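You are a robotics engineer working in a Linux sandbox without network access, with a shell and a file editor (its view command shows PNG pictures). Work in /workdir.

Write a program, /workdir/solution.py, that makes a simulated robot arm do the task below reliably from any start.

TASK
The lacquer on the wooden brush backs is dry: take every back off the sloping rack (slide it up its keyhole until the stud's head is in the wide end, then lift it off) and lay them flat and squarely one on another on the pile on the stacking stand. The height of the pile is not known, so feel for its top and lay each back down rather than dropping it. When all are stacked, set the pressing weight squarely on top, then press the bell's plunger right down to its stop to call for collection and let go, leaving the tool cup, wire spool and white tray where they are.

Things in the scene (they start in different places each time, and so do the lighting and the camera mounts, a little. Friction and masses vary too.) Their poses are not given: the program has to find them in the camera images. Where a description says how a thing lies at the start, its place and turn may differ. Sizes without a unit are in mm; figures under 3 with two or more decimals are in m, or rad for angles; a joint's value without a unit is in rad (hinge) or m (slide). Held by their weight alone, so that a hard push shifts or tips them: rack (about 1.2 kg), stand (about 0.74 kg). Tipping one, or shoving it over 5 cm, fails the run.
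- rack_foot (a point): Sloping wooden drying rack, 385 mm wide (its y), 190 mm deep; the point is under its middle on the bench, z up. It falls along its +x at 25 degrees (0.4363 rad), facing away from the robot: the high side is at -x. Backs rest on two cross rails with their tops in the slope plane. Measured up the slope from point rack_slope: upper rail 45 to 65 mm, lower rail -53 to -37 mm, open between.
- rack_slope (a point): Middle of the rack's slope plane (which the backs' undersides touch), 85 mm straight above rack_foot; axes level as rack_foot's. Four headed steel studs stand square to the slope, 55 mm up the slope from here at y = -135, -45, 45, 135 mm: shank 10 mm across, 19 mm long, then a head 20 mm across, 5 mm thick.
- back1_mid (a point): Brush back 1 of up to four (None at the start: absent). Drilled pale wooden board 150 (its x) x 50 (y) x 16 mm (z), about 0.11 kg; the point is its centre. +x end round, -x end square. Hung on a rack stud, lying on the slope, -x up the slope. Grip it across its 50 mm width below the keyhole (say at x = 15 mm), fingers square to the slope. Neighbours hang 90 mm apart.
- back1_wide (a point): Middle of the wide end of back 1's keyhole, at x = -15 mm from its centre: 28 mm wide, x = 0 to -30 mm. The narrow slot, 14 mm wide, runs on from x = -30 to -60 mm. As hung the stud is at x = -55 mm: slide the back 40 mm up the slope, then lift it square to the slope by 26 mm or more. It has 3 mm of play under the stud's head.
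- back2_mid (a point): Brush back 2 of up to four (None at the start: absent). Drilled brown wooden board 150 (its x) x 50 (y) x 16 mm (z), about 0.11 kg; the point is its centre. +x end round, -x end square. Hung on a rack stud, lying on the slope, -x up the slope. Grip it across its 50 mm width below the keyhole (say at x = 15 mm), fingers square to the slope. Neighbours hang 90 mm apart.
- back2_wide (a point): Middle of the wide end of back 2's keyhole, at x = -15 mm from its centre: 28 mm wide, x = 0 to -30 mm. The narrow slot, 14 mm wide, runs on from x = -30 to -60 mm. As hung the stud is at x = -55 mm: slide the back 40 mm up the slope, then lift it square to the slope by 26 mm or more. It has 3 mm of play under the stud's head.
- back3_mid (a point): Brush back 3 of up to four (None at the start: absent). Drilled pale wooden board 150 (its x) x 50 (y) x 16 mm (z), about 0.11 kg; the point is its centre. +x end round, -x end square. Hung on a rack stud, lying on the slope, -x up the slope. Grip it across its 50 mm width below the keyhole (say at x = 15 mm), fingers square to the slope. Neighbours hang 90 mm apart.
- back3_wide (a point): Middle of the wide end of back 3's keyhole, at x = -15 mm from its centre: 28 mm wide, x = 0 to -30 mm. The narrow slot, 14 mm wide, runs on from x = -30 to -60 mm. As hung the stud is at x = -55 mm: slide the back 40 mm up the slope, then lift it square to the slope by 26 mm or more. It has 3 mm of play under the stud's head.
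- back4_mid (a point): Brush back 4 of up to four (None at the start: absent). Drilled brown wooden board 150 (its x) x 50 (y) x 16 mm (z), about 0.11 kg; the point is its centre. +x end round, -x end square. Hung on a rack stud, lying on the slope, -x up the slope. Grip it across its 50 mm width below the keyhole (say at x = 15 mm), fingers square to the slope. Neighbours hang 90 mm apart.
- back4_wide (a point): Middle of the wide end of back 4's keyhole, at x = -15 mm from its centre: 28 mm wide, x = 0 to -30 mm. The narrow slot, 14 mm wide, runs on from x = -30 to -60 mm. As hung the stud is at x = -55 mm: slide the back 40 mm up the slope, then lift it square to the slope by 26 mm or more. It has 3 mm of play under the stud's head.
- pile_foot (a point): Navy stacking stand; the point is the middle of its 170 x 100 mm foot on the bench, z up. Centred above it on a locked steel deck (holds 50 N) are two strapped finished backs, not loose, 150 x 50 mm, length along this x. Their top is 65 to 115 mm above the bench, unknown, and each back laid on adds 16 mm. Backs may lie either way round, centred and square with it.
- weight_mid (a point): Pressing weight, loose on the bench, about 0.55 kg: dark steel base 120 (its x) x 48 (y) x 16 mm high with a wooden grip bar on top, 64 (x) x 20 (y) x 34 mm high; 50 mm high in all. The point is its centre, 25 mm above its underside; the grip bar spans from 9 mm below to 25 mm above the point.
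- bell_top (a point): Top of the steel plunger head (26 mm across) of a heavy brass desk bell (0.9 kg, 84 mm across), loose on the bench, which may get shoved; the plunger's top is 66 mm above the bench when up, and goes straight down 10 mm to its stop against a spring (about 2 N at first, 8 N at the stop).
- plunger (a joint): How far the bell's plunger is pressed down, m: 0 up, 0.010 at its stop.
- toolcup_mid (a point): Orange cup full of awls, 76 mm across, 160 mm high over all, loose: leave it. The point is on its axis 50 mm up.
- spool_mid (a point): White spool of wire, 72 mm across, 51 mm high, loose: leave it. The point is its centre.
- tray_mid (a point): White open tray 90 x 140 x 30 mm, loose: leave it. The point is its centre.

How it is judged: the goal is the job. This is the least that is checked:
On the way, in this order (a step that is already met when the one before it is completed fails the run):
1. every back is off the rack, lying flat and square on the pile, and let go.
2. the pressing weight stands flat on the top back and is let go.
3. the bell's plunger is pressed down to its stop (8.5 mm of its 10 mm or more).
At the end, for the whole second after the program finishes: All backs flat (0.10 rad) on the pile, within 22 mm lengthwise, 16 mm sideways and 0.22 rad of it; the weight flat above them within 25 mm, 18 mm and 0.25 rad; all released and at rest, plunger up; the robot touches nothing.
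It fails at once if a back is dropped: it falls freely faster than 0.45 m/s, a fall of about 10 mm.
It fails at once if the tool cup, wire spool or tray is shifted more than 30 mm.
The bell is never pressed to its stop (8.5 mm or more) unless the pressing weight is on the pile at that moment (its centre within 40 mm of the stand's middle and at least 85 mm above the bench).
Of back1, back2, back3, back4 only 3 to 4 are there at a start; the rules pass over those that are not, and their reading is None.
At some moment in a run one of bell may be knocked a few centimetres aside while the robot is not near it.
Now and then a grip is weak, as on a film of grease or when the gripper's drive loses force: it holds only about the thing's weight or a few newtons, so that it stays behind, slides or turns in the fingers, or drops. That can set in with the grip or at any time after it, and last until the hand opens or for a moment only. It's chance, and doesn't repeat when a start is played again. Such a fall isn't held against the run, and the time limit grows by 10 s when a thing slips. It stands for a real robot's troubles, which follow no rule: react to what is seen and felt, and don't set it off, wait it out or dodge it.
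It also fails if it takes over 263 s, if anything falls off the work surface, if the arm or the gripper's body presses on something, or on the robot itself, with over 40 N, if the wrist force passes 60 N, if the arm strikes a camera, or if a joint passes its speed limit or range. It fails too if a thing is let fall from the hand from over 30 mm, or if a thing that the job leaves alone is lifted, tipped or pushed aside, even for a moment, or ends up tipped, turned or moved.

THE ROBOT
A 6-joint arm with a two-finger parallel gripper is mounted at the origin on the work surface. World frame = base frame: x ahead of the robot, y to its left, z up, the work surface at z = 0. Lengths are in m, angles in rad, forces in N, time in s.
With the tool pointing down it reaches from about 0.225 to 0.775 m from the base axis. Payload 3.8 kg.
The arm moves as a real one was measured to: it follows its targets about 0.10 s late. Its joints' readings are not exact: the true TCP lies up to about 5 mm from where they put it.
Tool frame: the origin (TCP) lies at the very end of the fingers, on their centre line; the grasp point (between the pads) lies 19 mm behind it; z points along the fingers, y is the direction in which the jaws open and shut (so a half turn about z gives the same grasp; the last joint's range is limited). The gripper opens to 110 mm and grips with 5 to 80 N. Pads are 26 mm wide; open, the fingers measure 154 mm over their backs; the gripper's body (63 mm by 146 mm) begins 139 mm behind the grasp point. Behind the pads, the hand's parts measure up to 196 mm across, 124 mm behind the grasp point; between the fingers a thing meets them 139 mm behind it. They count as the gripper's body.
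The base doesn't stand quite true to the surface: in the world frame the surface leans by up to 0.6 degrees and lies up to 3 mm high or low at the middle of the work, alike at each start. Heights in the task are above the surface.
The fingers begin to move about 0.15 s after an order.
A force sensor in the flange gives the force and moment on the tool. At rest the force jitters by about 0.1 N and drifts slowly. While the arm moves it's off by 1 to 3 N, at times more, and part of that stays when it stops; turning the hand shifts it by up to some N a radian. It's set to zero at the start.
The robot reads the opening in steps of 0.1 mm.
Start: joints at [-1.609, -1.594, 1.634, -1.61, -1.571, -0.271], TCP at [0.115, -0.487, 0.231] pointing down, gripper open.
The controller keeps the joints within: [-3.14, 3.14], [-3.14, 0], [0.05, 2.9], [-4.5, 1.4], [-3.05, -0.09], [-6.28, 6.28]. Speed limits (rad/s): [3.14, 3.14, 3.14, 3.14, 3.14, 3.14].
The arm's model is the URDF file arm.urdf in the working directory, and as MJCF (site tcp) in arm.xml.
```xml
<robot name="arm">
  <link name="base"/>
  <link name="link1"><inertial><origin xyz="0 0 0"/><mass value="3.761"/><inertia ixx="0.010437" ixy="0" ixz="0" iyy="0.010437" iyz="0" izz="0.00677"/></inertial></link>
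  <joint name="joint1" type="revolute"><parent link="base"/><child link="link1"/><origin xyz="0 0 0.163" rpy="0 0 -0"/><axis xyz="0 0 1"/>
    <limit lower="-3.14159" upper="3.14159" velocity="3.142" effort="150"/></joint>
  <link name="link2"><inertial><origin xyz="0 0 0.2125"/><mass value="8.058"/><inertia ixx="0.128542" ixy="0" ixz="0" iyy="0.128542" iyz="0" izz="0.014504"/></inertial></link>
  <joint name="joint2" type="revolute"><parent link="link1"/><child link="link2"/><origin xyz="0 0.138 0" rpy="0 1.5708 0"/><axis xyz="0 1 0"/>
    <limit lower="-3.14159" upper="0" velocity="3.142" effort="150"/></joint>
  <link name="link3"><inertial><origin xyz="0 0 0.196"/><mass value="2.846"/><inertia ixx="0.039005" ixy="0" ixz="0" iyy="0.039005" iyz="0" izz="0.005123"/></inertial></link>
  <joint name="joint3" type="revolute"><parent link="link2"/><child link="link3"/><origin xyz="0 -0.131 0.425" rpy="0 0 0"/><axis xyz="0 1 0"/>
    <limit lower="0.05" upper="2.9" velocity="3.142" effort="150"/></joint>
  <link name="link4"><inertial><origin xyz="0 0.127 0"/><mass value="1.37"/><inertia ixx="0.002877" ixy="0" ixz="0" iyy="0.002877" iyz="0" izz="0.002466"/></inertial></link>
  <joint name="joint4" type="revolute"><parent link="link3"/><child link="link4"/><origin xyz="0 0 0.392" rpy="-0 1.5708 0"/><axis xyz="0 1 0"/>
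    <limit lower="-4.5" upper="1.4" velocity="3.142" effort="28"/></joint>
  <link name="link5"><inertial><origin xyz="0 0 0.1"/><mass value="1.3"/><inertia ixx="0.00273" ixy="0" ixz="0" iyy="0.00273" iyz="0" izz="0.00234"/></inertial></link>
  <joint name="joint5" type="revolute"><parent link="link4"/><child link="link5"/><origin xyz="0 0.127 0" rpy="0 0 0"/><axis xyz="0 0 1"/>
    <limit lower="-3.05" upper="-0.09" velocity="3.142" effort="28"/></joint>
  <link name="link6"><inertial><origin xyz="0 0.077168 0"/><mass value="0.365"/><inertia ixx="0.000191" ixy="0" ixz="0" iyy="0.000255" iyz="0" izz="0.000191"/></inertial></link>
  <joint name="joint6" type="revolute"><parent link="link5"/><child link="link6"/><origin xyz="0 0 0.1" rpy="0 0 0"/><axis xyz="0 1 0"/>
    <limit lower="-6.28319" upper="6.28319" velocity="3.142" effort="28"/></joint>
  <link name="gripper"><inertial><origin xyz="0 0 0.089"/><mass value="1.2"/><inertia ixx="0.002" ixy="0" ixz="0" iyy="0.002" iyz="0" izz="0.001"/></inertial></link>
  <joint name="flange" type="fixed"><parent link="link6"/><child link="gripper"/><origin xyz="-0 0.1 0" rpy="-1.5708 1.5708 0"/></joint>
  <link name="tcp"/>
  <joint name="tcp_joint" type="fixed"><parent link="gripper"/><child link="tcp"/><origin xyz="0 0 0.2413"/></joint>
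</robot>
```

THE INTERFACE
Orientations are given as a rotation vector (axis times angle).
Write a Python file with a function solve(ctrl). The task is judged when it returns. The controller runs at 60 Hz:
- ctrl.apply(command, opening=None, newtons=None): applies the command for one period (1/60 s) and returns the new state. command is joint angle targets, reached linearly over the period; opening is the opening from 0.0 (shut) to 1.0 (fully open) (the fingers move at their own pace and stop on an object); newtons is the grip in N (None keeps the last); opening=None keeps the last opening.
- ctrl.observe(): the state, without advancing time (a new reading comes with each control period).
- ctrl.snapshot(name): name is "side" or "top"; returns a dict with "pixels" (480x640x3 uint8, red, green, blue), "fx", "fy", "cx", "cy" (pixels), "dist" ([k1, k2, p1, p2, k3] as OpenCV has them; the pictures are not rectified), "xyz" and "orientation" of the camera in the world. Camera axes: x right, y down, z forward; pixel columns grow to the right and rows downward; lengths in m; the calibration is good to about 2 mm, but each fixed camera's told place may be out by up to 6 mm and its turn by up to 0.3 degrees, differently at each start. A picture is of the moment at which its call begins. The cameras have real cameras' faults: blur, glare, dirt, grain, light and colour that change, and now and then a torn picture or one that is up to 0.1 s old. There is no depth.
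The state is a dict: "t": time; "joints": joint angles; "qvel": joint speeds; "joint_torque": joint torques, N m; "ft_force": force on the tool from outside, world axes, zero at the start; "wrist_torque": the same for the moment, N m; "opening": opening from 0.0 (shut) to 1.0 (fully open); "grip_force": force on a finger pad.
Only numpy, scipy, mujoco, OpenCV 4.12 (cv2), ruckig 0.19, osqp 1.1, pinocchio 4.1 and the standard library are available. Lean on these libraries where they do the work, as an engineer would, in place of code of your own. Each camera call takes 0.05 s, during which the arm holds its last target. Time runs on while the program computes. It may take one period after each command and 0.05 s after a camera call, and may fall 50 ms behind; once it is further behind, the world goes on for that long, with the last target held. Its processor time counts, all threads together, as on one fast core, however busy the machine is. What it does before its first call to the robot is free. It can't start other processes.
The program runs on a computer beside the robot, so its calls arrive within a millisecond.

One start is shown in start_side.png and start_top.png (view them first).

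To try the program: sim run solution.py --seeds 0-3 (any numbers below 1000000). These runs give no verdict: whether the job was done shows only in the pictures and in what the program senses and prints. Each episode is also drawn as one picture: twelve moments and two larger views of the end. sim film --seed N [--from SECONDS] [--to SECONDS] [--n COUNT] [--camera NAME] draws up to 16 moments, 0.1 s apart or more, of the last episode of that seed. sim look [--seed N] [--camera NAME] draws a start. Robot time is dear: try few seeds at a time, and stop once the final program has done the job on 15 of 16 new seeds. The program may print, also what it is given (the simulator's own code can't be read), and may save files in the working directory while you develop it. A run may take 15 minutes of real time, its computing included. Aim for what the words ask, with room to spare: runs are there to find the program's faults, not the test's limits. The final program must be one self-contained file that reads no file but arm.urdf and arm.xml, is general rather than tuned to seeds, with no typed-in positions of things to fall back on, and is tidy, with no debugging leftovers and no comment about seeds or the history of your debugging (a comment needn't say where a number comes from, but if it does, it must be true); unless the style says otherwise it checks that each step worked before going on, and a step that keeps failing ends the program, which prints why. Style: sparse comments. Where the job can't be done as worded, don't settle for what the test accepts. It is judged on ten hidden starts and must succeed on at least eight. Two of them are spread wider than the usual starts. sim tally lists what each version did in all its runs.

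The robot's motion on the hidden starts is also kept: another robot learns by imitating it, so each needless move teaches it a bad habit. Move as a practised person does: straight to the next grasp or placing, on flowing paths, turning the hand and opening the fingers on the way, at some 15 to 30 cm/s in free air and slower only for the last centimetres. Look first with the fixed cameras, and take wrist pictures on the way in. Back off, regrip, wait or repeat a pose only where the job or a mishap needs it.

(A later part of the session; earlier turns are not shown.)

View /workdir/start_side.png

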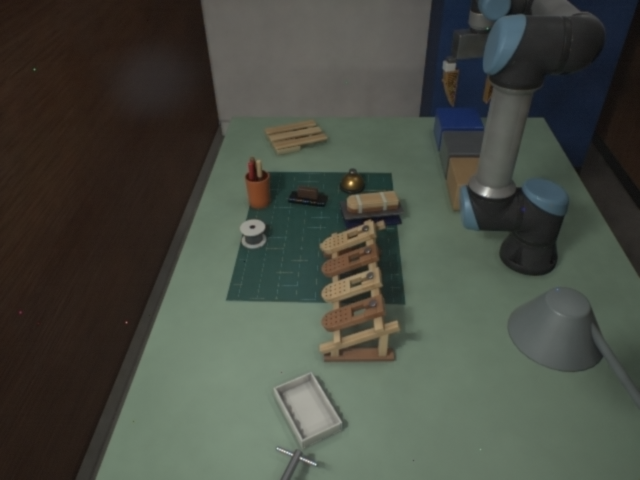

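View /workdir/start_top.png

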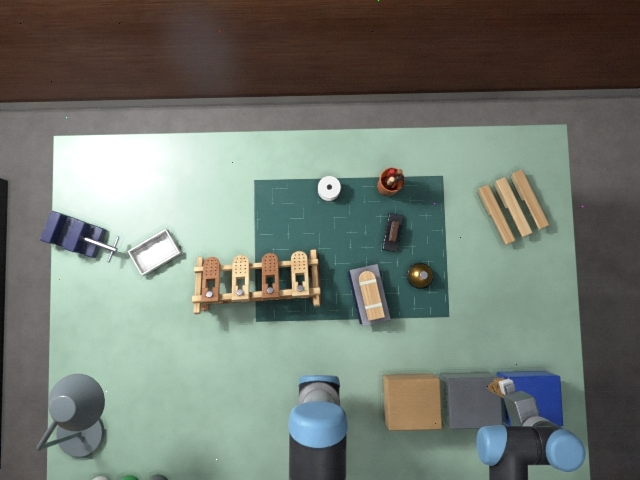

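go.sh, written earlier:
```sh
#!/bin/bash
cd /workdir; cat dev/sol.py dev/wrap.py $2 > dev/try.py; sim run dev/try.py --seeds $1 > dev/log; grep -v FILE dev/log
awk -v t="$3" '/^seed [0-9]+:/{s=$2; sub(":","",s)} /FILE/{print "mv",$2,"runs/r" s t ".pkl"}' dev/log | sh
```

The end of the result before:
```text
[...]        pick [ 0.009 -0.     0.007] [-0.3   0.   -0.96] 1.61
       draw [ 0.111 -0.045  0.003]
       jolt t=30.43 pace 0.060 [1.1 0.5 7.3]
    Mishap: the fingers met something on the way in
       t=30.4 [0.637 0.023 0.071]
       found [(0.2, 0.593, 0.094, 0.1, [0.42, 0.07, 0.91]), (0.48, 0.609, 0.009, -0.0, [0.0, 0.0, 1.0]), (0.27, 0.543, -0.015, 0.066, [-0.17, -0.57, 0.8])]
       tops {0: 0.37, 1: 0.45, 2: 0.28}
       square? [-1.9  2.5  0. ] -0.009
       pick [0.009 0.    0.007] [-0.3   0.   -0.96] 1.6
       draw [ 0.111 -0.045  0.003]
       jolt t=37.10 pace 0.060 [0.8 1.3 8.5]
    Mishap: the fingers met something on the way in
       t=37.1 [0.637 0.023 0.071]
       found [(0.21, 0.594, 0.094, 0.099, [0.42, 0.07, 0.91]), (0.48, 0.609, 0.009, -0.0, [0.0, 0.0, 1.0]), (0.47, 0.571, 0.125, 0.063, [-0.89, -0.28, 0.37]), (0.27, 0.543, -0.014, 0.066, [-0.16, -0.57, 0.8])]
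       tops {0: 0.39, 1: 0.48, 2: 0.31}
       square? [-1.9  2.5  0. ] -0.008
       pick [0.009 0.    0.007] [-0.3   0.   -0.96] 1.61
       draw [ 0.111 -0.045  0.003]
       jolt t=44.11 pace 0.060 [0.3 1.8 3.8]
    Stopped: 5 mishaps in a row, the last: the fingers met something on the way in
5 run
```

```bash
cd /workdir; python3 dev/dump.py runs/r43h.pkl 9.1 9.5 | cut -c1-90; sed -i 's/self.pile_sure = abs(error) < 0.009/self.pile_sure = abs(error) < 0.014/' dev/sol.py;  dev/go.sh 50-65 | grep -v 'jolt.*pace 0.0[012]\|learn \[-\?0.[0-9]\? \+1\|printed\|drawn\|on the pile$\|laid \[\|rung'
```

```text
9.11 [3.63 0.58 0.95] [ 0.02 -0.11  0.01] 47.6 16.6 [ 446.12 -291.83  114.96]
9.12 [3.76 0.3  0.95] [ 0.02 -0.09  0.  ] 47.6 16.6 [ 446.12 -291.84  114.8 ]
9.14 [3.77 0.39 1.  ] [ 0.01 -0.11  0.  ] 47.6 16.6 [ 446.12 -291.85  114.64]
9.16 [3.86 0.21 0.72] [ 0.01 -0.1   0.02] 47.6 16.6 [ 446.11 -291.84  114.47]
9.18 [3.6  0.45 0.72] [ 0.02 -0.11  0.02] 47.6 16.6 [ 446.13 -291.83  114.3 ]
9.19 [3.52 0.26 0.73] [ 0.01 -0.11  0.02] 47.6 16.6 [ 446.13 -291.83  114.14]
9.21 [ 3.33 -0.19  0.86] [-0.   -0.1   0.02] 47.6 16.6 [ 446.12 -291.83  113.97]
9.22 [3.39 0.17 0.75] [-0.01 -0.11  0.01] 47.6 16.6 [ 446.12 -291.84  113.79]
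9.24 [ 3.69 -0.07  0.47] [-0.   -0.11  0.02] 47.6 16.6 [ 446.12 -291.83  113.62]
9.26 [ 3.67 -0.03  0.41] [ 0.   -0.12  0.03] 47.6 16.6 [ 446.11 -291.84  113.45]
9.28 [ 3.67  0.38 -1.6 ] [-0.12 -0.01  0.03] 47.6 16.6 [ 446.12 -291.83  113.3 ]
9.29 [ 3.79  0.21 -1.91] [-0.17 -0.03  0.04] 47.6 16.6 [ 446.15 -291.85  113.18]
9.31 [ 4.05  0.38 -1.85] [-0.18 -0.05  0.04] 47.6 16.6 [ 446.17 -291.86  113.06]
9.32 [ 3.84  0.41 -1.75] [-0.11 -0.14  0.04] 47.8 16.6 [ 446.19 -291.88  112.95]
9.34 [ 3.91  0.09 -1.53] [-0.05 -0.14  0.03] 47.8 16.6 [ 446.18 -291.86  112.89]
9.36 [ 4.03 -0.17 -1.11] [-0.03 -0.16  0.03] 47.8 16.6 [ 446.18 -291.86  112.89]
9.38 [ 3.97 -0.07 -0.23] [-0.01 -0.18  0.04] 47.8 16.6 [ 446.18 -291.86  112.92]
9.39 [ 3.69  0.08 -0.04] [ 0.02 -0.17  0.03] 47.8 16.6 [ 446.17 -291.85  112.94]
9.41 [ 3.82 -0.08  0.33] [ 0.02 -0.14  0.01] 47.8 16.6 [ 446.16 -291.84  112.96]
9.43 [ 3.97 -0.43  0.4 ] [ 0.02 -0.13  0.03] 47.8 16.6 [ 446.15 -291.84  112.97]
9.44 [ 3.83 -0.08  0.82] [ 0.02 -0.13  0.01] 47.8 16.6 [ 446.14 -291.83  112.98]
9.46 [3.8  0.24 0.88] [ 0.02 -0.13  0.02] 47.8 16.6 [ 446.13 -291.82  112.98]
9.47 [4.04 0.04 0.56] [-0.01 -0.12  0.01] 47.8 16.6 [ 446.12 -291.82  112.99]
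9.49 [3.86 0.02 0.79] [ 0.01 -0.12  0.04] 47.8 16.6 [ 446.12 -291.81  112.98]
seed 50: ran (46.13 s, 0.73 s of it while the program computed)
  peaks (forces smoothed over 0.04 s; joint_speed as a share of its limit): {'wrist_N': 13.67, 'joint_speed': 0.38}
    weight 0.41 [ 0.361 -0.27   0.   ]
    bell 0.45 [ 0.491 -0.413  0.   ] 1.0
       learn [0.4 0.1 0.9] 4.7 [3.  0.8 3.7]
       lay err -10.1 True
       learn [0. 0. 1.] -10.1 [5.4 5.1 2.2]
       soft t=18.16 [ 0.2 -0.1  0.5]
       lay err 0.2 True
       lay err 5.0 True
       lay err -4.6 True
       lay err -0.3 True
    bell 0.56 [ 0.491 -0.412  0.   ] 1.0
       bell depth 11.3 spring 7.2
seed 51: ran (38.72 s, 0.58 s of it while the program computed)
  peaks (forces smoothed over 0.04 s; joint_speed as a share of its limit): {'wrist_N': 14.35, 'joint_speed': 0.38}
    weight 0.49 [ 0.573 -0.426  0.   ]
    bell 0.51 [ 0.402 -0.386  0.   ] 1.0
       learn [ 0.4 -0.   0.9] 3.1 [ 2.  -0.3  2.5]
       lay err -1.4 True
       learn [0. 0. 1.] -1.4 [2.8 4.1 2.3]
       lay err 0.6 True
       lay err -0.0 True
       soft t=32.02 [-0.2  0.2  6.6]
       lay err -2.0 True
    bell 0.33 [ 0.405 -0.392  0.   ] 0.0
    bell 0.51 [ 0.402 -0.386  0.   ] 1.0
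       bell depth 10.8 spring 6.3
seed 52: ran (40.81 s, 0.59 s of it while the program computed)
  peaks (forces smoothed over 0.04 s; joint_speed as a share of its limit): {'wrist_N': 14.12, 'joint_speed': 0.34}
    weight 0.35 [ 0.497 -0.395  0.   ]
    bell 0.52 [ 0.339 -0.381  0.   ] 0.98
       learn [ 0.4 -0.1  0.9] 0.7 [ 0.5 -0.1  0.6]
       lay err -7.5 True
       learn [0. 0. 1.] -7.5 [ 2.1 -4.4 -0.6]
       lay err 1.2 True
       lay err 0.7 True
       lay err -5.8 True
    bell 0.41 [ 0.337 -0.351  0.   ] 0.35
    bell 0.52 [ 0.338 -0.349  0.   ] 0.98
       bell depth 12.1 spring 6.6
seed 53: ran (48.48 s, 0.87 s of it while the program computed)
  peaks (forces smoothed over 0.04 s; joint_speed as a share of its limit): {'wrist_N': 15.88, 'joint_speed': 0.39}
    weight 0.28 [ 0.526 -0.369  0.   ]
    bell 0.55 [ 0.35  -0.301  0.   ] 1.0
       learn [0.4 0.1 0.9] 2.7 [1.7 0.4 2.1]
       lay err -5.3 True
       learn [0. 0. 1.] -5.3 [2.4 7.3 1.3]
       lay err -0.2 True
       lay err -0.2 True
       lay err 1.9 True
       learn [1.  0.2 0. ] -4.2 [0.3 6.6 2.3]
       lay err -2.8 True
    bell 0.45 [ 0.345 -0.355  0.   ] 0.25
    bell 0.52 [ 0.345 -0.355  0.   ] 0.79
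       bell depth 12.2 spring 6.6
seed 54: ran (45.9 s, 0.9 s of it while the program computed)
  peaks (forces smoothed over 0.04 s; joint_speed as a share of its limit): {'wrist_N': 18.63, 'joint_speed': 0.42}
    weight 0.48 [ 0.495 -0.41   0.   ]
    bell 0.53 [ 0.553 -0.24   0.   ] 1.0
       learn [0.4 0.  0.9] 2.1 [1.4 0.1 1.7]
       lay err -3.2 True
       learn [0. 0. 1.] -3.2 [2.2 4.  1.2]
       lay err 0.2 True
       soft t=25.37 [-0.8  0.1  0.8]
       lay err 0.2 True
       lay err -0.1 True
       learn [1.  0.2 0. ] -2.5 [0.9 3.1 1.8]
       lay err -2.6 True
    bell 0.51 [ 0.516 -0.201  0.   ] 1.0
       bell depth 10.3 spring 6.7
seed 55: ran (47.53 s, 0.83 s of it while the program computed)
  peaks (forces smoothed over 0.04 s; joint_speed as a share of its limit): {'wrist_N': 14.03, 'joint_speed': 0.34}
    weight 0.48 [ 0.371 -0.299  0.   ]
    bell 0.51 [ 0.56  -0.387  0.   ] 0.98
       learn [ 0.4 -0.   0.9] 3.1 [ 2.  -0.3  2.5]
       lay err -3.0 True
       learn [0. 0. 1.] -3.0 [3.  1.2 2.1]
       lay err 0.4 True
       lay err 0.2 True
       lay err 0.4 True
       learn [1. 0. 0.] -1.9 [ 1.9 -0.3  2.5]
       lay err -1.3 True
    bell 0.10 [ 0.509 -0.386  0.   ] 0.15
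    bell 0.58 [ 0.561 -0.386  0.   ] 1.0
       bell depth 10.9 spring 6.8
seed 56: ran (39.19 s, 0.76 s of it while the program computed)
  peaks (forces smoothed over 0.04 s; joint_speed as a share of its limit): {'wrist_N': 14.53, 'joint_speed': 0.38}
    weight 0.42 [ 0.547 -0.311  0.   ]
    bell 0.53 [ 0.353 -0.399  0.   ] 1.0
       learn [0.4 0.  0.9] 1.0 [0.6 0.1 0.8]
       lay err -4.6 True
       learn [0. 0. 1.] -4.6 [1.8 2.4 0.1]
       lay err 0.1 True
       lay err 0.7 True
       learn [0.7 0.7 0. ] -1.3 [1.1 2.2 0.4]
       lay err -3.3 True
    bell 0.54 [ 0.353 -0.399  0.   ] 1.0
       bell depth 9.9 spring 7.0
seed 57: ran (44.73 s, 0.88 s of it while the program computed)
  peaks (forces smoothed over 0.04 s; joint_speed as a share of its limit): {'wrist_N': 15.42, 'joint_speed': 0.4}
    weight 0.48 [ 0.528 -0.456  0.   ]
    bell 0.51 [ 0.666 -0.277  0.   ] 1.0
       learn [ 0.4 -0.   0.9] -0.7 [-0.5  0.  -0.6]
       lay err -2.3 True
       learn [0. 0. 1.] -2.3 [ 0.1 -2.2 -0.9]
       lay err 0.4 True
       lay err 0.0 True
       lay err -0.1 True
       learn [0.4 0.9 0. ] 2.5 [ 1.  -1.1 -1.3]
       lay err -5.2 True
    bell 0.51 [ 0.688 -0.329  0.   ] 1.0
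       bell depth 6.3 spring 6.6
seed 58: ran (53.67 s, 1.63 s of it while the program computed)
  peaks (forces smoothed over 0.04 s; joint_speed as a share of its limit): {'wrist_N': 14.28, 'joint_speed': 0.4}
    weight 0.44 [ 0.524 -0.43   0.   ]
    bell 0.46 [ 0.325 -0.28   0.   ] 1.0
       learn [ 0.4 -0.   0.9] -1.0 [-0.7  0.1 -0.8]
    Mishap: it slipped out of the fingers
       t=7.7 [0.448 0.165 0.128]
       found [(0.47, 0.46, 0.162, 0.085, [0.42, -0.04, 0.91])]
       tops {0: 0.45, 1: 0.26}
       lay err -5.5 True
       learn [0. 0. 1.] -5.5 [ 0.9 -0.6 -1.6]
       lay err -0.2 True
       lay err -0.2 True
       lay err -0.4 True
       lay err -4.2 True
    bell 0.49 [ 0.325 -0.28   0.   ] 0.83
       bell depth 9.3 spring 6.4
seed 59: ran (46.88 s, 0.82 s of it while the program computed)
  peaks (forces smoothed over 0.04 s; joint_speed as a share of its limit): {'wrist_N': 14.52, 'joint_speed': 0.37}
    weight 0.49 [ 0.385 -0.46   0.   ]
    bell 0.48 [ 0.628 -0.299  0.   ] 1.0
       learn [ 0.4 -0.   0.9] 2.4 [ 1.6 -0.1  1.9]
       soft t=10.46 [-0.4  0.   0.4]
       lay err -6.3 True
       learn [0. 0. 1.] -6.3 [3.4 2.  1. ]
       lay err -0.0 True
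       lay err 1.7 True
       lay err -1.8 True
       lay err -2.3 True
    bell 0.19 [ 0.561 -0.305  0.   ] 0.0
    bell 0.44 [ 0.559 -0.296  0.   ] 0.67
       bell depth 10.0 spring 6.4
seed 60: ran (37.96 s, 0.76 s of it while the program computed)
  peaks (forces smoothed over 0.04 s; joint_speed as a share of its limit): {'wrist_N': 15.86, 'joint_speed': 0.33}
    weight 0.34 [ 0.394 -0.445  0.   ]
    bell 0.54 [ 0.563 -0.427  0.   ] 0.98
       learn [0.4 0.1 0.9] 2.1 [1.3 0.4 1.6]
       lay err -1.4 True
       learn [0. 0. 1.] -1.4 [1.7 1.  1.4]
       lay err 0.2 True
       lay err 0.2 True
       learn [0.7 0.8 0. ] 0.7 [2.  1.  1.3]
       lay err -2.2 True
    bell 0.12 [ 0.587 -0.437  0.   ] 0.0
    bell 0.67 [ 0.563 -0.427  0.   ] 0.98
       bell depth 8.0 spring 5.8
seed 61: ran (47.74 s, 0.89 s of it while the program computed)
  peaks (forces smoothed over 0.04 s; joint_speed as a share of its limit): {'wrist_N': 17.29, 'joint_speed': 0.38}
    weight 0.45 [ 0.554 -0.413  0.   ]
    bell 0.44 [ 0.602 -0.332  0.   ] 1.0
       learn [0.4 0.  0.9] 3.0 [1.9 0.2 2.3]
       lay err -4.6 True
       learn [0. 0. 1.] -4.6 [3.  5.3 1.6]
       lay err 0.2 True
       lay err 0.1 True
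       lay err 0.1 True
       jolt t=35.50 pace 0.083 [ 0.1 -0.3  1.5]
       learn [0.4 0.9 0. ] 14.3 [ 8.9  5.4 -1.1]
       lay err -2.4 True
    bell 0.15 [ 0.583 -0.35   0.   ] 0.0
    bell 0.33 [ 0.604 -0.352  0.   ] 1.0
       bell depth 6.3 spring 6.6
seed 62: ran (46.68 s, 0.76 s of it while the program computed)
  peaks (forces smoothed over 0.04 s; joint_speed as a share of its limit): {'wrist_N': 15.48, 'joint_speed': 0.34}
    weight 0.50 [ 0.323 -0.3    0.   ]
    bell 0.48 [ 0.505 -0.278  0.   ] 1.0
       learn [ 0.4 -0.   0.9] 2.7 [ 1.8 -0.2  2.1]
       lay err -5.5 True
       learn [0. 0. 1.] -5.5 [ 3.3 -0.3  1.4]
       lay err -1.4 True
       lay err -0.2 True
       lay err -0.2 True
       learn [1.  0.3 0. ] 1.3 [ 4.  -1.2  1. ]
       lay err -0.2 True
    bell 0.48 [ 0.492 -0.311  0.   ] 1.0
       bell depth 10.4 spring 6.7
seed 63: ran (38.08 s, 0.75 s of it while the program computed)
  peaks (forces smoothed over 0.04 s; joint_speed as a share of its limit): {'wrist_N': 15.27, 'joint_speed': 0.31}
    weight 0.42 [ 0.51  -0.333  0.   ]
    bell 0.55 [ 0.344 -0.415  0.   ] 0.98
       learn [0.4 0.  0.9] 4.3 [2.8 0.  3.4]
       lay err -2.4 True
       learn [0. 0. 1.] -2.4 [3.5 3.9 3.1]
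       lay err -3.5 True
       lay err -0.1 True
       learn [-0.5  0.9  0. ] 1.9 [2.7 4.7 3.4]
       lay err 0.2 True
    bell 0.53 [ 0.344 -0.414  0.   ] 0.85
       bell depth 13.1 spring 6.3
seed 64: ran (44.23 s, 0.78 s of it while the program computed)
  peaks (forces smoothed over 0.04 s; joint_speed as a share of its limit): {'wrist_N': 17.01, 'joint_speed': 0.4}
    weight 0.46 [ 0.356 -0.294  0.   ]
    bell 0.51 [ 0.599 -0.334  0.   ] 1.0
       learn [ 0.4 -0.   0.9] 1.1 [ 0.7 -0.1  0.9]
       lay err -1.2 True
       learn [0. 0. 1.] -1.2 [ 0.9 -3.4  0.7]
       lay err -0.1 True
       lay err -0.2 True
       lay err -0.1 True
       learn [0.7 0.7 0. ] -1.9 [-0.  -3.2  1.1]
       lay err -1.0 True
    bell 0.39 [ 0.599 -0.333  0.   ] 0.54
       bell depth 8.4 spring 6.0
seed 65: ran (41.41 s, 0.59 s of it while the program computed)
  peaks (forces smoothed over 0.04 s; joint_speed as a share of its limit): {'wrist_N': 15.47, 'joint_speed': 0.5}
    weight 0.37 [ 0.532 -0.296  0.   ]
    bell 0.50 [ 0.422 -0.241  0.   ] 1.0
       learn [ 0.4 -0.   0.9] 2.1 [ 1.4 -0.2  1.7]
       lay err -3.2 True
       learn [0. 0. 1.] -3.2 [ 2.1 -3.   1.2]
       soft t=19.26 [0.2 0.  0.8]
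       lay err -1.4 True
       lay err -0.2 True
       learn [-1.  -0.1  0. ] 3.6 [ 0.2 -3.3  2.1]
       lay err -1.6 True
    bell -0.07 [ 0.426 -0.15   0.   ] 0.0
    bell 0.46 [ 0.422 -0.242  0.   ] 1.0
       bell depth 12.2 spring 6.3
16 run
```

```bash
cd /workdir; cat > dev/ends.py <<'E'
import sys,glob,os;sys.path.insert(0,'dev')
from lk import *
ims=[]
for s in range(int(sys.argv[1]),int(sys.argv[2])+1):
    f=max(glob.glob(f'pics/film_*_{s}.png'),key=os.path.getmtime);im=cv2.imread(f)[675:]
    a=cv2.resize(im[170:330,140:460],None,fx=1.4,fy=1.4,interpolation=cv2.INTER_CUBIC);b=cv2.resize(im[135:245,840:1000],None,fx=2.8,fy=2.8,interpolation=cv2.INTER_CUBIC)
    c=np.vstack([a[:200],b[:280]]);c=np.clip(c*(235/np.percentile(c,99)),0,255).astype(np.uint8);cv2.putText(c,str(s),(5,20),0,.7,(0,0,255),2);ims.append(c)
while len(ims)%4: ims.append(ims[0]*0)
cv2.imwrite('dev/z1.png',np.vstack([np.hstack(ims[i:i+4]) for i in range(0,len(ims),4)]))
E
python3 dev/ends.py 50 65; python3 dev/dump.py runs/r61.pkl 35.1 37.2 4
```

View /workdir/dev/z1.png

```text
35.10 [5.12 0.06 1.29] [ 0.   -0.18 -0.18] 48.0 0.0 [ 556.84 -408.53   99.89]
35.17 [5.22 0.23 1.4 ] [-0.02 -0.19 -0.18] 48.0 0.0 [ 556.73 -408.41   83.1 ]
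35.23 [ 6.31 -0.33  2.01] [-0.01 -0.19 -0.18] 48.0 0.0 [ 556.61 -408.27   69.09]
35.30 [5.92 0.29 1.97] [-0.01 -0.19 -0.19] 48.0 0.0 [ 556.55 -408.21   58.52]
35.37 [ 4.72 -2.95 -0.23] [ 0.61 -0.5  -0.18] 48.0 0.1 [ 556.68 -408.94   51.99]
35.43 [5.75 0.19 0.14] [-0.02 -0.18 -0.21] 48.0 0.0 [ 556.21 -407.99   51.76]
35.50 [ 5.04  0.55 -0.29] [ 0.05 -0.19 -0.17] 48.0 0.0 [ 556.6  -408.34   53.77]
35.57 [ 5.28  0.62 -0.14] [ 0.01 -0.18 -0.18] 48.0 0.0 [ 556.64 -408.35   54.32]
35.63 [ 5.4   0.24 -0.02] [ 0.05 -0.19 -0.19] 48.0 0.0 [ 556.63 -408.33   54.32]
35.70 [ 5.84  0.22 -0.26] [ 0.02 -0.18 -0.18] 48.0 0.0 [ 556.64 -408.36   53.8 ]
35.77 [ 5.48  0.84 -0.77] [ 0.03 -0.21 -0.19] 48.0 0.0 [ 556.68 -408.4    52.25]
35.83 [ 5.35  0.18 -0.47] [ 0.01 -0.18 -0.18] 48.0 0.0 [ 556.71 -408.41   49.5 ]
35.90 [ 5.87 -0.7  -0.6 ] [-0.   -0.21 -0.18] 48.0 0.0 [ 556.66 -408.35   45.83]
35.97 [ 5.84  0.69 -0.16] [ 0.03 -0.19 -0.2 ] 48.0 0.0 [ 556.69 -408.36   41.93]
36.03 [ 6.79 -0.35  0.24] [ 0.01 -0.2  -0.2 ] 48.0 0.0 [ 556.69 -408.37   38.02]
36.10 [5.46 0.69 0.21] [ 0.03 -0.19 -0.19] 48.0 0.0 [ 556.71 -408.38   34.54]
36.17 [ 6.35 -3.73 -3.92] [ 1.04 -0.08 -0.15] 48.0 2.7 [ 556.63 -408.67   32.17]
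36.23 [ 5.69 -2.93 -3.23] [ 0.89 -0.17 -0.14] 48.0 2.3 [ 556.57 -409.15   31.4 ]
36.30 [ 5.65 -2.   -0.82] [ 0.66 -0.2  -0.18] 48.0 1.0 [ 556.56 -409.18   31.73]
36.37 [ 5.58 -1.67 -0.36] [ 0.62 -0.24 -0.17] 48.0 0.9 [ 556.53 -409.16   31.83]
36.43 [ 5.52 -1.68 -0.21] [ 0.64 -0.26 -0.16] 48.0 0.9 [ 556.54 -409.13   31.84]
36.50 [ 5.59 -1.71 -0.73] [ 0.66 -0.22 -0.15] 48.0 1.0 [ 556.55 -409.12   31.78]
36.57 [ 6.14 -1.58 -2.96] [ 0.66 -0.14 -0.18] 48.0 1.6 [ 556.61 -409.1    31.55]
36.63 [ 6.15 -2.74 -4.  ] [ 0.86 -0.09 -0.16] 48.0 2.3 [ 556.68 -409.11   31.25]
36.70 [ 6.16 -3.04 -5.  ] [ 1.04 -0.07 -0.16] 48.0 2.8 [ 556.7  -409.17   30.99]
36.77 [ 6.04 -2.9  -4.59] [ 0.92 -0.03 -0.18] 48.0 2.5 [ 556.65 -409.33   30.94]
36.83 [ 5.78 -2.13 -2.58] [ 0.67  0.03 -0.17] 48.0 1.6 [ 556.6  -409.49   31.11]
36.90 [ 5.84 -1.98 -2.54] [ 0.64  0.02 -0.16] 48.0 1.5 [ 556.6  -409.51   31.15]
36.97 [ 5.98 -2.05 -2.32] [ 0.64  0.03 -0.17] 48.0 1.5 [ 556.6  -409.5    31.14]
37.03 [ 6.06 -2.04 -2.82] [ 0.69  0.02 -0.16] 48.0 1.6 [ 556.62 -409.47   31.11]
37.10 [ 5.99 -2.29 -3.53] [ 0.76 -0.01 -0.16] 48.0 2.0 [ 556.66 -409.38   31.02]
37.17 [ 5.76 -3.05 -4.53] [ 0.9  -0.01 -0.15] 48.0 2.5 [ 556.7  -409.27   30.91]
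```

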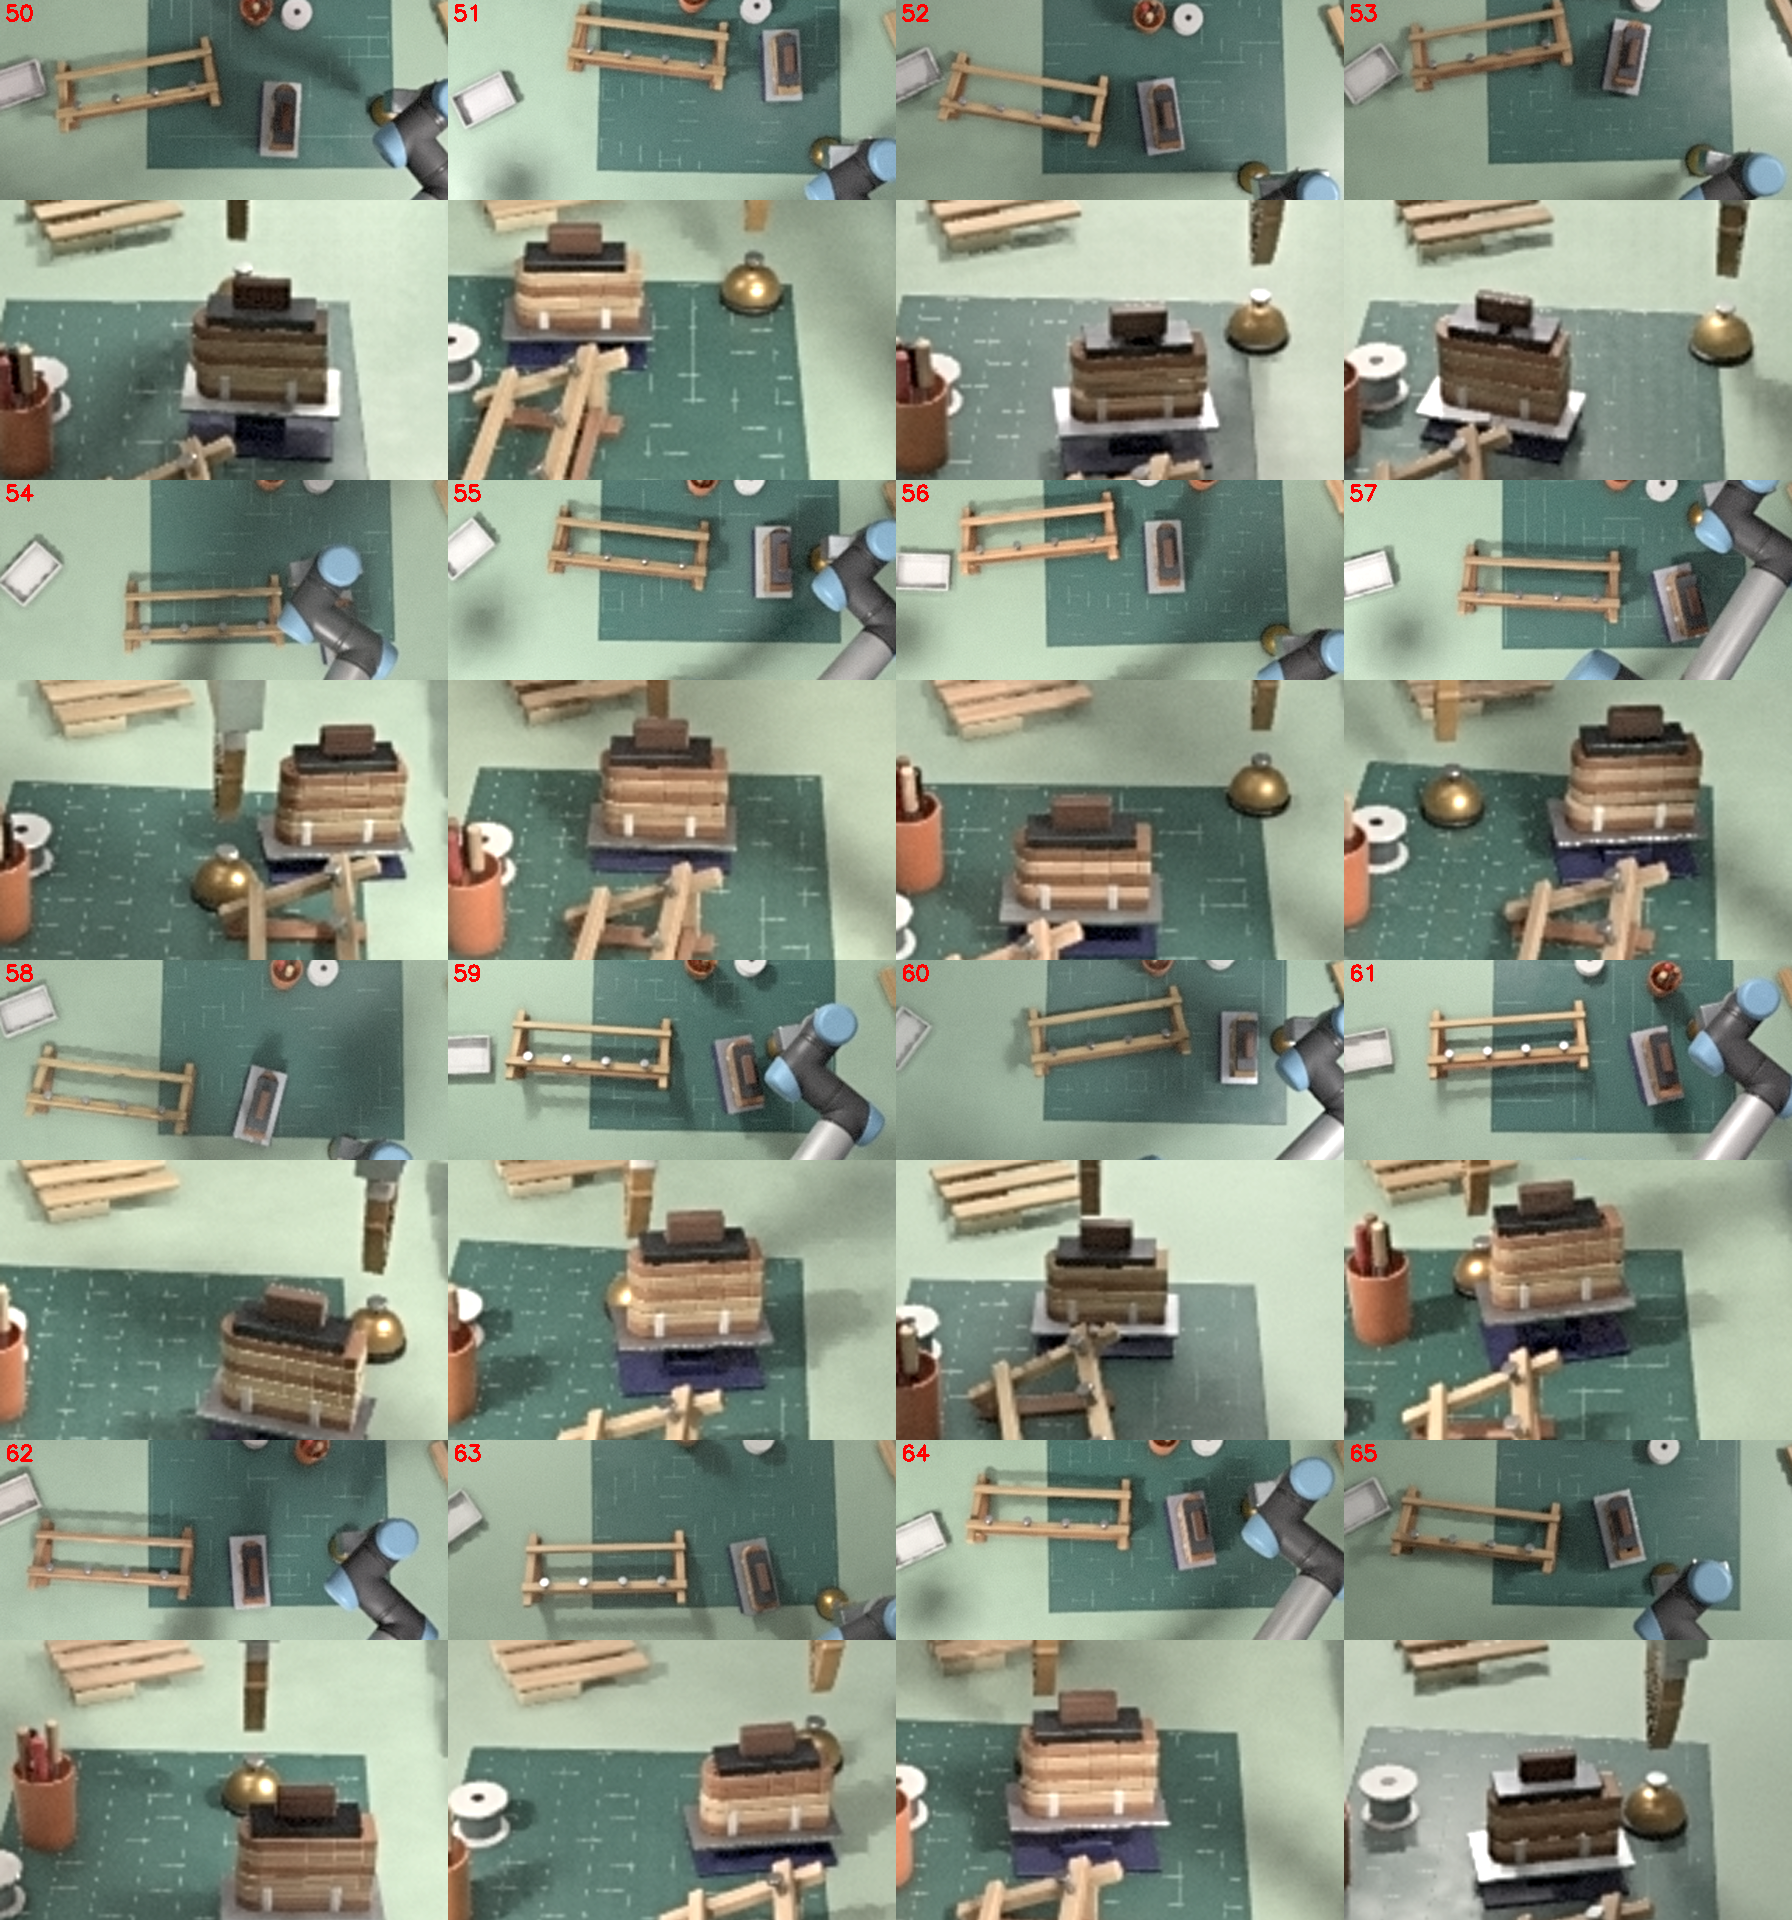

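```bash
cd /workdir; PYTHONPATH=dev python3 - <<'E'
from ed import Ed
e=Ed()
e.rep("WOOD, YELLOW, DARK = (0, 8, 0), (0, -12, 17), (-4, -4, -8)","WOOD, YELLOW, ORANGE, DARK = (0, 8, 0), (0, -12, 17), (0, 8, -12), (-4, -4, -8)")
e.rep('''    def prism(self''','''    def drum(self, radius, z0, z1):
        half = np.array([0.97 * radius, 0.26 * radius, (z1 - z0) / 2])
        self.boxes += [(pose(z=(z0 + z1) / 2, yaw=yaw), half) for yaw in np.arange(6) * np.pi / 6]
        return self

    def prism(self''')
e.rep('''PILE, WEIGHT, BELL = pile_shape(), weight_shape(), bell_shape()''','''def cup_shape():
    shape = Shape().rim(arc(0, 0, 0.038, count=32), 0.1).drum(0.036, 0, 0.1)
    for radius, z in ((0.034, 0.1), (0.038, 0.05)):
        shape.paint(np.c_[arc(0, 0, radius), np.full(12, z)], ORANGE)
    return shape


PILE, WEIGHT, BELL, CUP = pile_shape(), weight_shape(), bell_shape(), cup_shape()
BELL_BULK = Shape().drum(0.042, 0, 0.03).drum(0.033, 0.03, 0.045).drum(0.015, 0.045, BELL_HEIGHT)
CUP_BULK = Shape().drum(0.038, 0, 0.16)''')
e.save()
E
cat > dev/cup.py <<'E'
from all import *
for s in ds:
    sc,o=survey(s);v=sc.first_views
    r=[best_fit(CUP,[g],v,SLIDING,sc.screens()) for g in candidates(CUP,v[0],0,.1,[0.],3,sc.open_bench())];r.sort(key=lambda p:-p[0]);T=r[0][1]
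    def gap(T):
        x,y=np.abs(relative(sc.weight,T)[:2,3]);return np.hypot(max(x-.013,0),max(y-.067,0))*1e3
    H=transform(relative(sc.pile,sc.weight),patch((-.032,0,.032),(-.073,0,.073),0))
    print(s,np.round([a for a,_ in r],2),T[:2,3].round(2),'cup gap %.0f'%(gap(T)-38),'bell-cup %.0f'%(np.linalg.norm((T-sc.bell)[:2,3])*1e3),'body-pile %.0f'%(np.hypot(*np.maximum(np.abs(H[:,:2])-[.075,.025],0).T).min()*1e3),np.round([likeness(BACK,sc.hung(i),v) for i in range(4)],2),o[:12],'FAIL' in o)
E
OMP_NUM_THREADS=1 python3 dev/cup.py
```

```text
0 [0.12 0.03 0.02] [ 0.71 -0.1 ] cup gap 213 bell-cup 399 body-pile 60 [0.47 0.47 0.46 0.44] weight 0.41  False
1 [ 0.06  0.03 -0.07] [ 0.38 -0.23] cup gap 147 bell-cup 15 body-pile 75 [0.48 0.47 0.47 0.06] weight 0.37  False
2 [0.34 0.07 0.04] [ 0.82 -0.07] cup gap 363 bell-cup 453 body-pile 49 [0.5  0.49 0.51 0.5 ] weight 0.47  False
3 [0.42 0.14 0.07] [ 0.74 -0.24] cup gap 11 bell-cup 268 body-pile 160 [0.52 0.52 0.55 0.54] weight 0.45  False
4 [0.44 0.09 0.04] [ 0.73 -0.18] cup gap 247 bell-cup 213 body-pile 139 [0.52 0.48 0.53 0.51] weight 0.47  False
5 [0.37 0.1  0.06] [ 0.75 -0.11] cup gap 309 bell-cup 395 body-pile 60 [ 0.37  0.45 -0.05  0.44] weight 0.48  False
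6 [0.35 0.19 0.01] [ 0.79 -0.2 ] cup gap 280 bell-cup 178 body-pile 114 [0.17 0.48 0.5  0.51] weight 0.42  False
7 [0.34 0.07 0.02] [ 0.74 -0.11] cup gap 322 bell-cup 224 body-pile 141 [0.45 0.53 0.42 0.52] weight 0.47  False
8 [0.42 0.07 0.07] [ 0.81 -0.08] cup gap 347 bell-cup 544 body-pile 71 [0.5  0.47 0.53 0.5 ] weight 0.45  False
9 [0.42 0.04 0.02] [ 0.77 -0.21] cup gap 186 bell-cup 414 body-pile 97 [0.42 0.45 0.41 0.45] weight 0.42  False
10 [0.41 0.17 0.06] [ 0.75 -0.08] cup gap 359 bell-cup 307 body-pile 179 [0.47 0.45 0.47 0.45] weight 0.32  False
11 [ 0.36  0.08 -0.04] [ 0.74 -0.08] cup gap 414 bell-cup 411 body-pile 158 [0.33 0.43 0.37 0.43] weight 0.35  False
12 [ 0.11  0.05 -0.02] [ 0.77 -0.11] cup gap 134 bell-cup 404 body-pile 95 [0.52 0.47 0.51 0.5 ] weight 0.32  False
13 [0.41 0.11 0.02] [ 0.72 -0.21] cup gap 102 bell-cup 296 body-pile 144 [0.49 0.45 0.5  0.47] weight 0.47  False
14 [0.37 0.06 0.02] [ 0.8  -0.07] cup gap 456 bell-cup 454 body-pile 104 [0.48 0.52 0.51 0.54] weight 0.52  False
15 [0.04 0.04 0.04] [ 0.77 -0.14] cup gap 345 bell-cup 310 body-pile 178 [0.53 0.51 0.52 0.11] weight 0.47  False
16 [0.39 0.12 0.03] [ 0.77 -0.09] cup gap 281 bell-cup 441 body-pile 53 [0.52 0.5  0.52 0.51] weight 0.36  False
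17 [0.41 0.07 0.02] [ 0.76 -0.08] cup gap 470 bell-cup 447 body-pile 131 [0.47 0.46 0.48 0.46] weight 0.43  False
18 [ 0.05  0.04 -0.03] [ 0.77 -0.12] cup gap 141 bell-cup 427 body-pile 31 [0.44 0.47 0.4  0.47] weight 0.45  False
19 [0.19 0.12 0.03] [ 0.75 -0.09] cup gap 342 bell-cup 462 body-pile 193 [0.55 0.07 0.52 0.5 ] weight 0.34  False
20 [0.39 0.15 0.04] [ 0.73 -0.2 ] cup gap 325 bell-cup 211 body-pile 89 [0.17 0.5  0.51 0.49] weight 0.44  False
21 [0.43 0.13 0.02] [ 0.73 -0.09] cup gap 310 bell-cup 357 body-pile 51 [0.16 0.53 0.52 0.53] weight 0.43  False
22 [ 0.38  0.1  -0.04] [ 0.77 -0.08] cup gap 228 bell-cup 428 body-pile 200 [0.49 0.53 0.48 0.05] weight 0.50  False
23 [0.33 0.08 0.05] [ 0.72 -0.25] cup gap 47 bell-cup 273 body-pile 50 [0.51 0.52 0.5  0.51] weight 0.44  False
30 [0.37 0.09 0.05] [ 0.79 -0.06] cup gap 269 bell-cup 451 body-pile 57 [0.52 0.5  0.53 0.51] weight 0.31  False
31 [0.37 0.11 0.07] [ 0.75 -0.21] cup gap 252 bell-cup 104 body-pile 78 [0.39 0.44 0.4  0.03] weight 0.33  False
32 [0.42 0.11 0.05] [ 0.78 -0.12] cup gap 300 bell-cup 317 body-pile 77 [0.14 0.49 0.45 0.46] weight 0.47  False
33 [0.44 0.15 0.02] [ 0.73 -0.22] cup gap 320 bell-cup 314 body-pile 59 [0.47 0.43 0.48 0.04] weight 0.31  False
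34 [0.38 0.04 0.02] [ 0.75 -0.06] cup gap 484 bell-cup 366 body-pile 200 [0.54 0.52 0.04 0.54] weight 0.43  False
35 [0.42 0.13 0.08] [ 0.79 -0.13] cup gap 343 bell-cup 321 body-pile 171 [ 0.48  0.45 -0.    0.48] weight 0.49  False
36 [0.29 0.04 0.01] [ 0.76 -0.18] cup gap 211 bell-cup 428 body-pile 84 [0.47 0.03 0.52 0.54] weight 0.52  False
37 [0.4  0.16 0.06] [ 0.78 -0.19] cup gap 316 bell-cup 210 body-pile 192 [0.45 0.47 0.44 0.47] weight 0.43  False
38 [0.31 0.1  0.03] [ 0.74 -0.18] cup gap 178 bell-cup 462 body-pile 80 [0.52 0.02 0.52 0.54] weight 0.45  False
39 [0.39 0.03 0.01] [ 0.78 -0.08] cup gap 334 bell-cup 558 body-pile 136 [0.44 0.46 0.49 0.5 ] weight 0.43  False
40 [0.37 0.1  0.06] [ 0.78 -0.12] cup gap 350 bell-cup 212 body-pile 226 [0.44 0.47 0.47 0.46] weight 0.37  False
41 [0.33 0.09 0.02] [ 0.73 -0.23] cup gap 208 bell-cup 143 body-pile 99 [0.52 0.51 0.54 0.06] weight 0.47  False
42 [ 0.1   0.05 -0.01] [ 0.76 -0.09] cup gap 333 bell-cup 415 body-pile 127 [0.52 0.53 0.01 0.55] weight 0.45  False
43 [0.35 0.1  0.02] [ 0.78 -0.07] cup gap 127 bell-cup 461 body-pile 78 [ 0.47  0.48 -0.02  0.46] weight 0.45  False
44 [0.35 0.07 0.02] [ 0.76 -0.11] cup gap 203 bell-cup 493 body-pile 138 [0.45 0.5  0.45 0.51] weight 0.44  False
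50 [0.37 0.17 0.04] [ 0.74 -0.09] cup gap 356 bell-cup 412 body-pile 34 [0.47 0.45 0.49 0.46] weight 0.41  False
51 [0.4  0.08 0.01] [ 0.79 -0.04] cup gap 345 bell-cup 519 body-pile 55 [0.47 0.46 0.5  0.12] weight 0.49  False
52 [0.34 0.14 0.05] [ 0.74 -0.09] cup gap 305 bell-cup 500 body-pile 185 [0.49 0.08 0.49 0.5 ] weight 0.35  False
53 [0.36 0.08 0.03] [ 0.8  -0.12] cup gap 269 bell-cup 484 body-pile 131 [0.53 0.5  0.51 0.51] weight 0.28  False
54 [0.39 0.09 0.03] [ 0.78 -0.12] cup gap 304 bell-cup 253 body-pile 85 [0.47 0.47 0.45 0.5 ] weight 0.48  False
55 [0.43 0.12 0.03] [ 0.76 -0.07] cup gap 349 bell-cup 374 body-pile 34 [0.46 0.46 0.5  0.47] weight 0.48  False
56 [0.37 0.07 0.02] [ 0.78 -0.23] cup gap 145 bell-cup 461 body-pile 96 [0.13 0.44 0.34 0.49] weight 0.42  False
57 [0.39 0.08 0.06] [ 0.79 -0.12] cup gap 326 bell-cup 207 body-pile 110 [0.47 0.48 0.47 0.46] weight 0.48  False
58 [0.37 0.15 0.05] [ 0.77 -0.13] cup gap 289 bell-cup 469 body-pile 246 [0.44 0.48 0.45 0.45] weight 0.44  False
59 [0.39 0.11 0.03] [ 0.76 -0.08] cup gap 434 bell-cup 255 body-pile 173 [0.52 0.54 0.54 0.53] weight 0.49  False
60 [0.35 0.07 0.04] [ 0.76 -0.09] cup gap 401 bell-cup 390 body-pile 67 [0.53 0.5  0.54 0.03] weight 0.34  False
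61 [0.43 0.13 0.05] [ 0.73 -0.25] cup gap 136 bell-cup 152 body-pile 91 [0.53 0.53 0.52 0.55] weight 0.45  False
62 [0.4  0.09 0.03] [ 0.75 -0.23] cup gap 324 bell-cup 247 body-pile 154 [0.48 0.51 0.47 0.48] weight 0.50  False
63 [0.34 0.05 0.03] [ 0.78 -0.06] cup gap 323 bell-cup 565 body-pile 28 [0.51 0.56 0.02 0.55] weight 0.42  False
64 [0.36 0.12 0.05] [ 0.78 -0.1 ] cup gap 358 bell-cup 291 body-pile 81 [0.48 0.46 0.49 0.48] weight 0.46  False
65 [0.36 0.08 0.04] [ 0.81 -0.09] cup gap 245 bell-cup 416 body-pile 109 [0.16 0.52 0.52 0.53] weight 0.37  False
```

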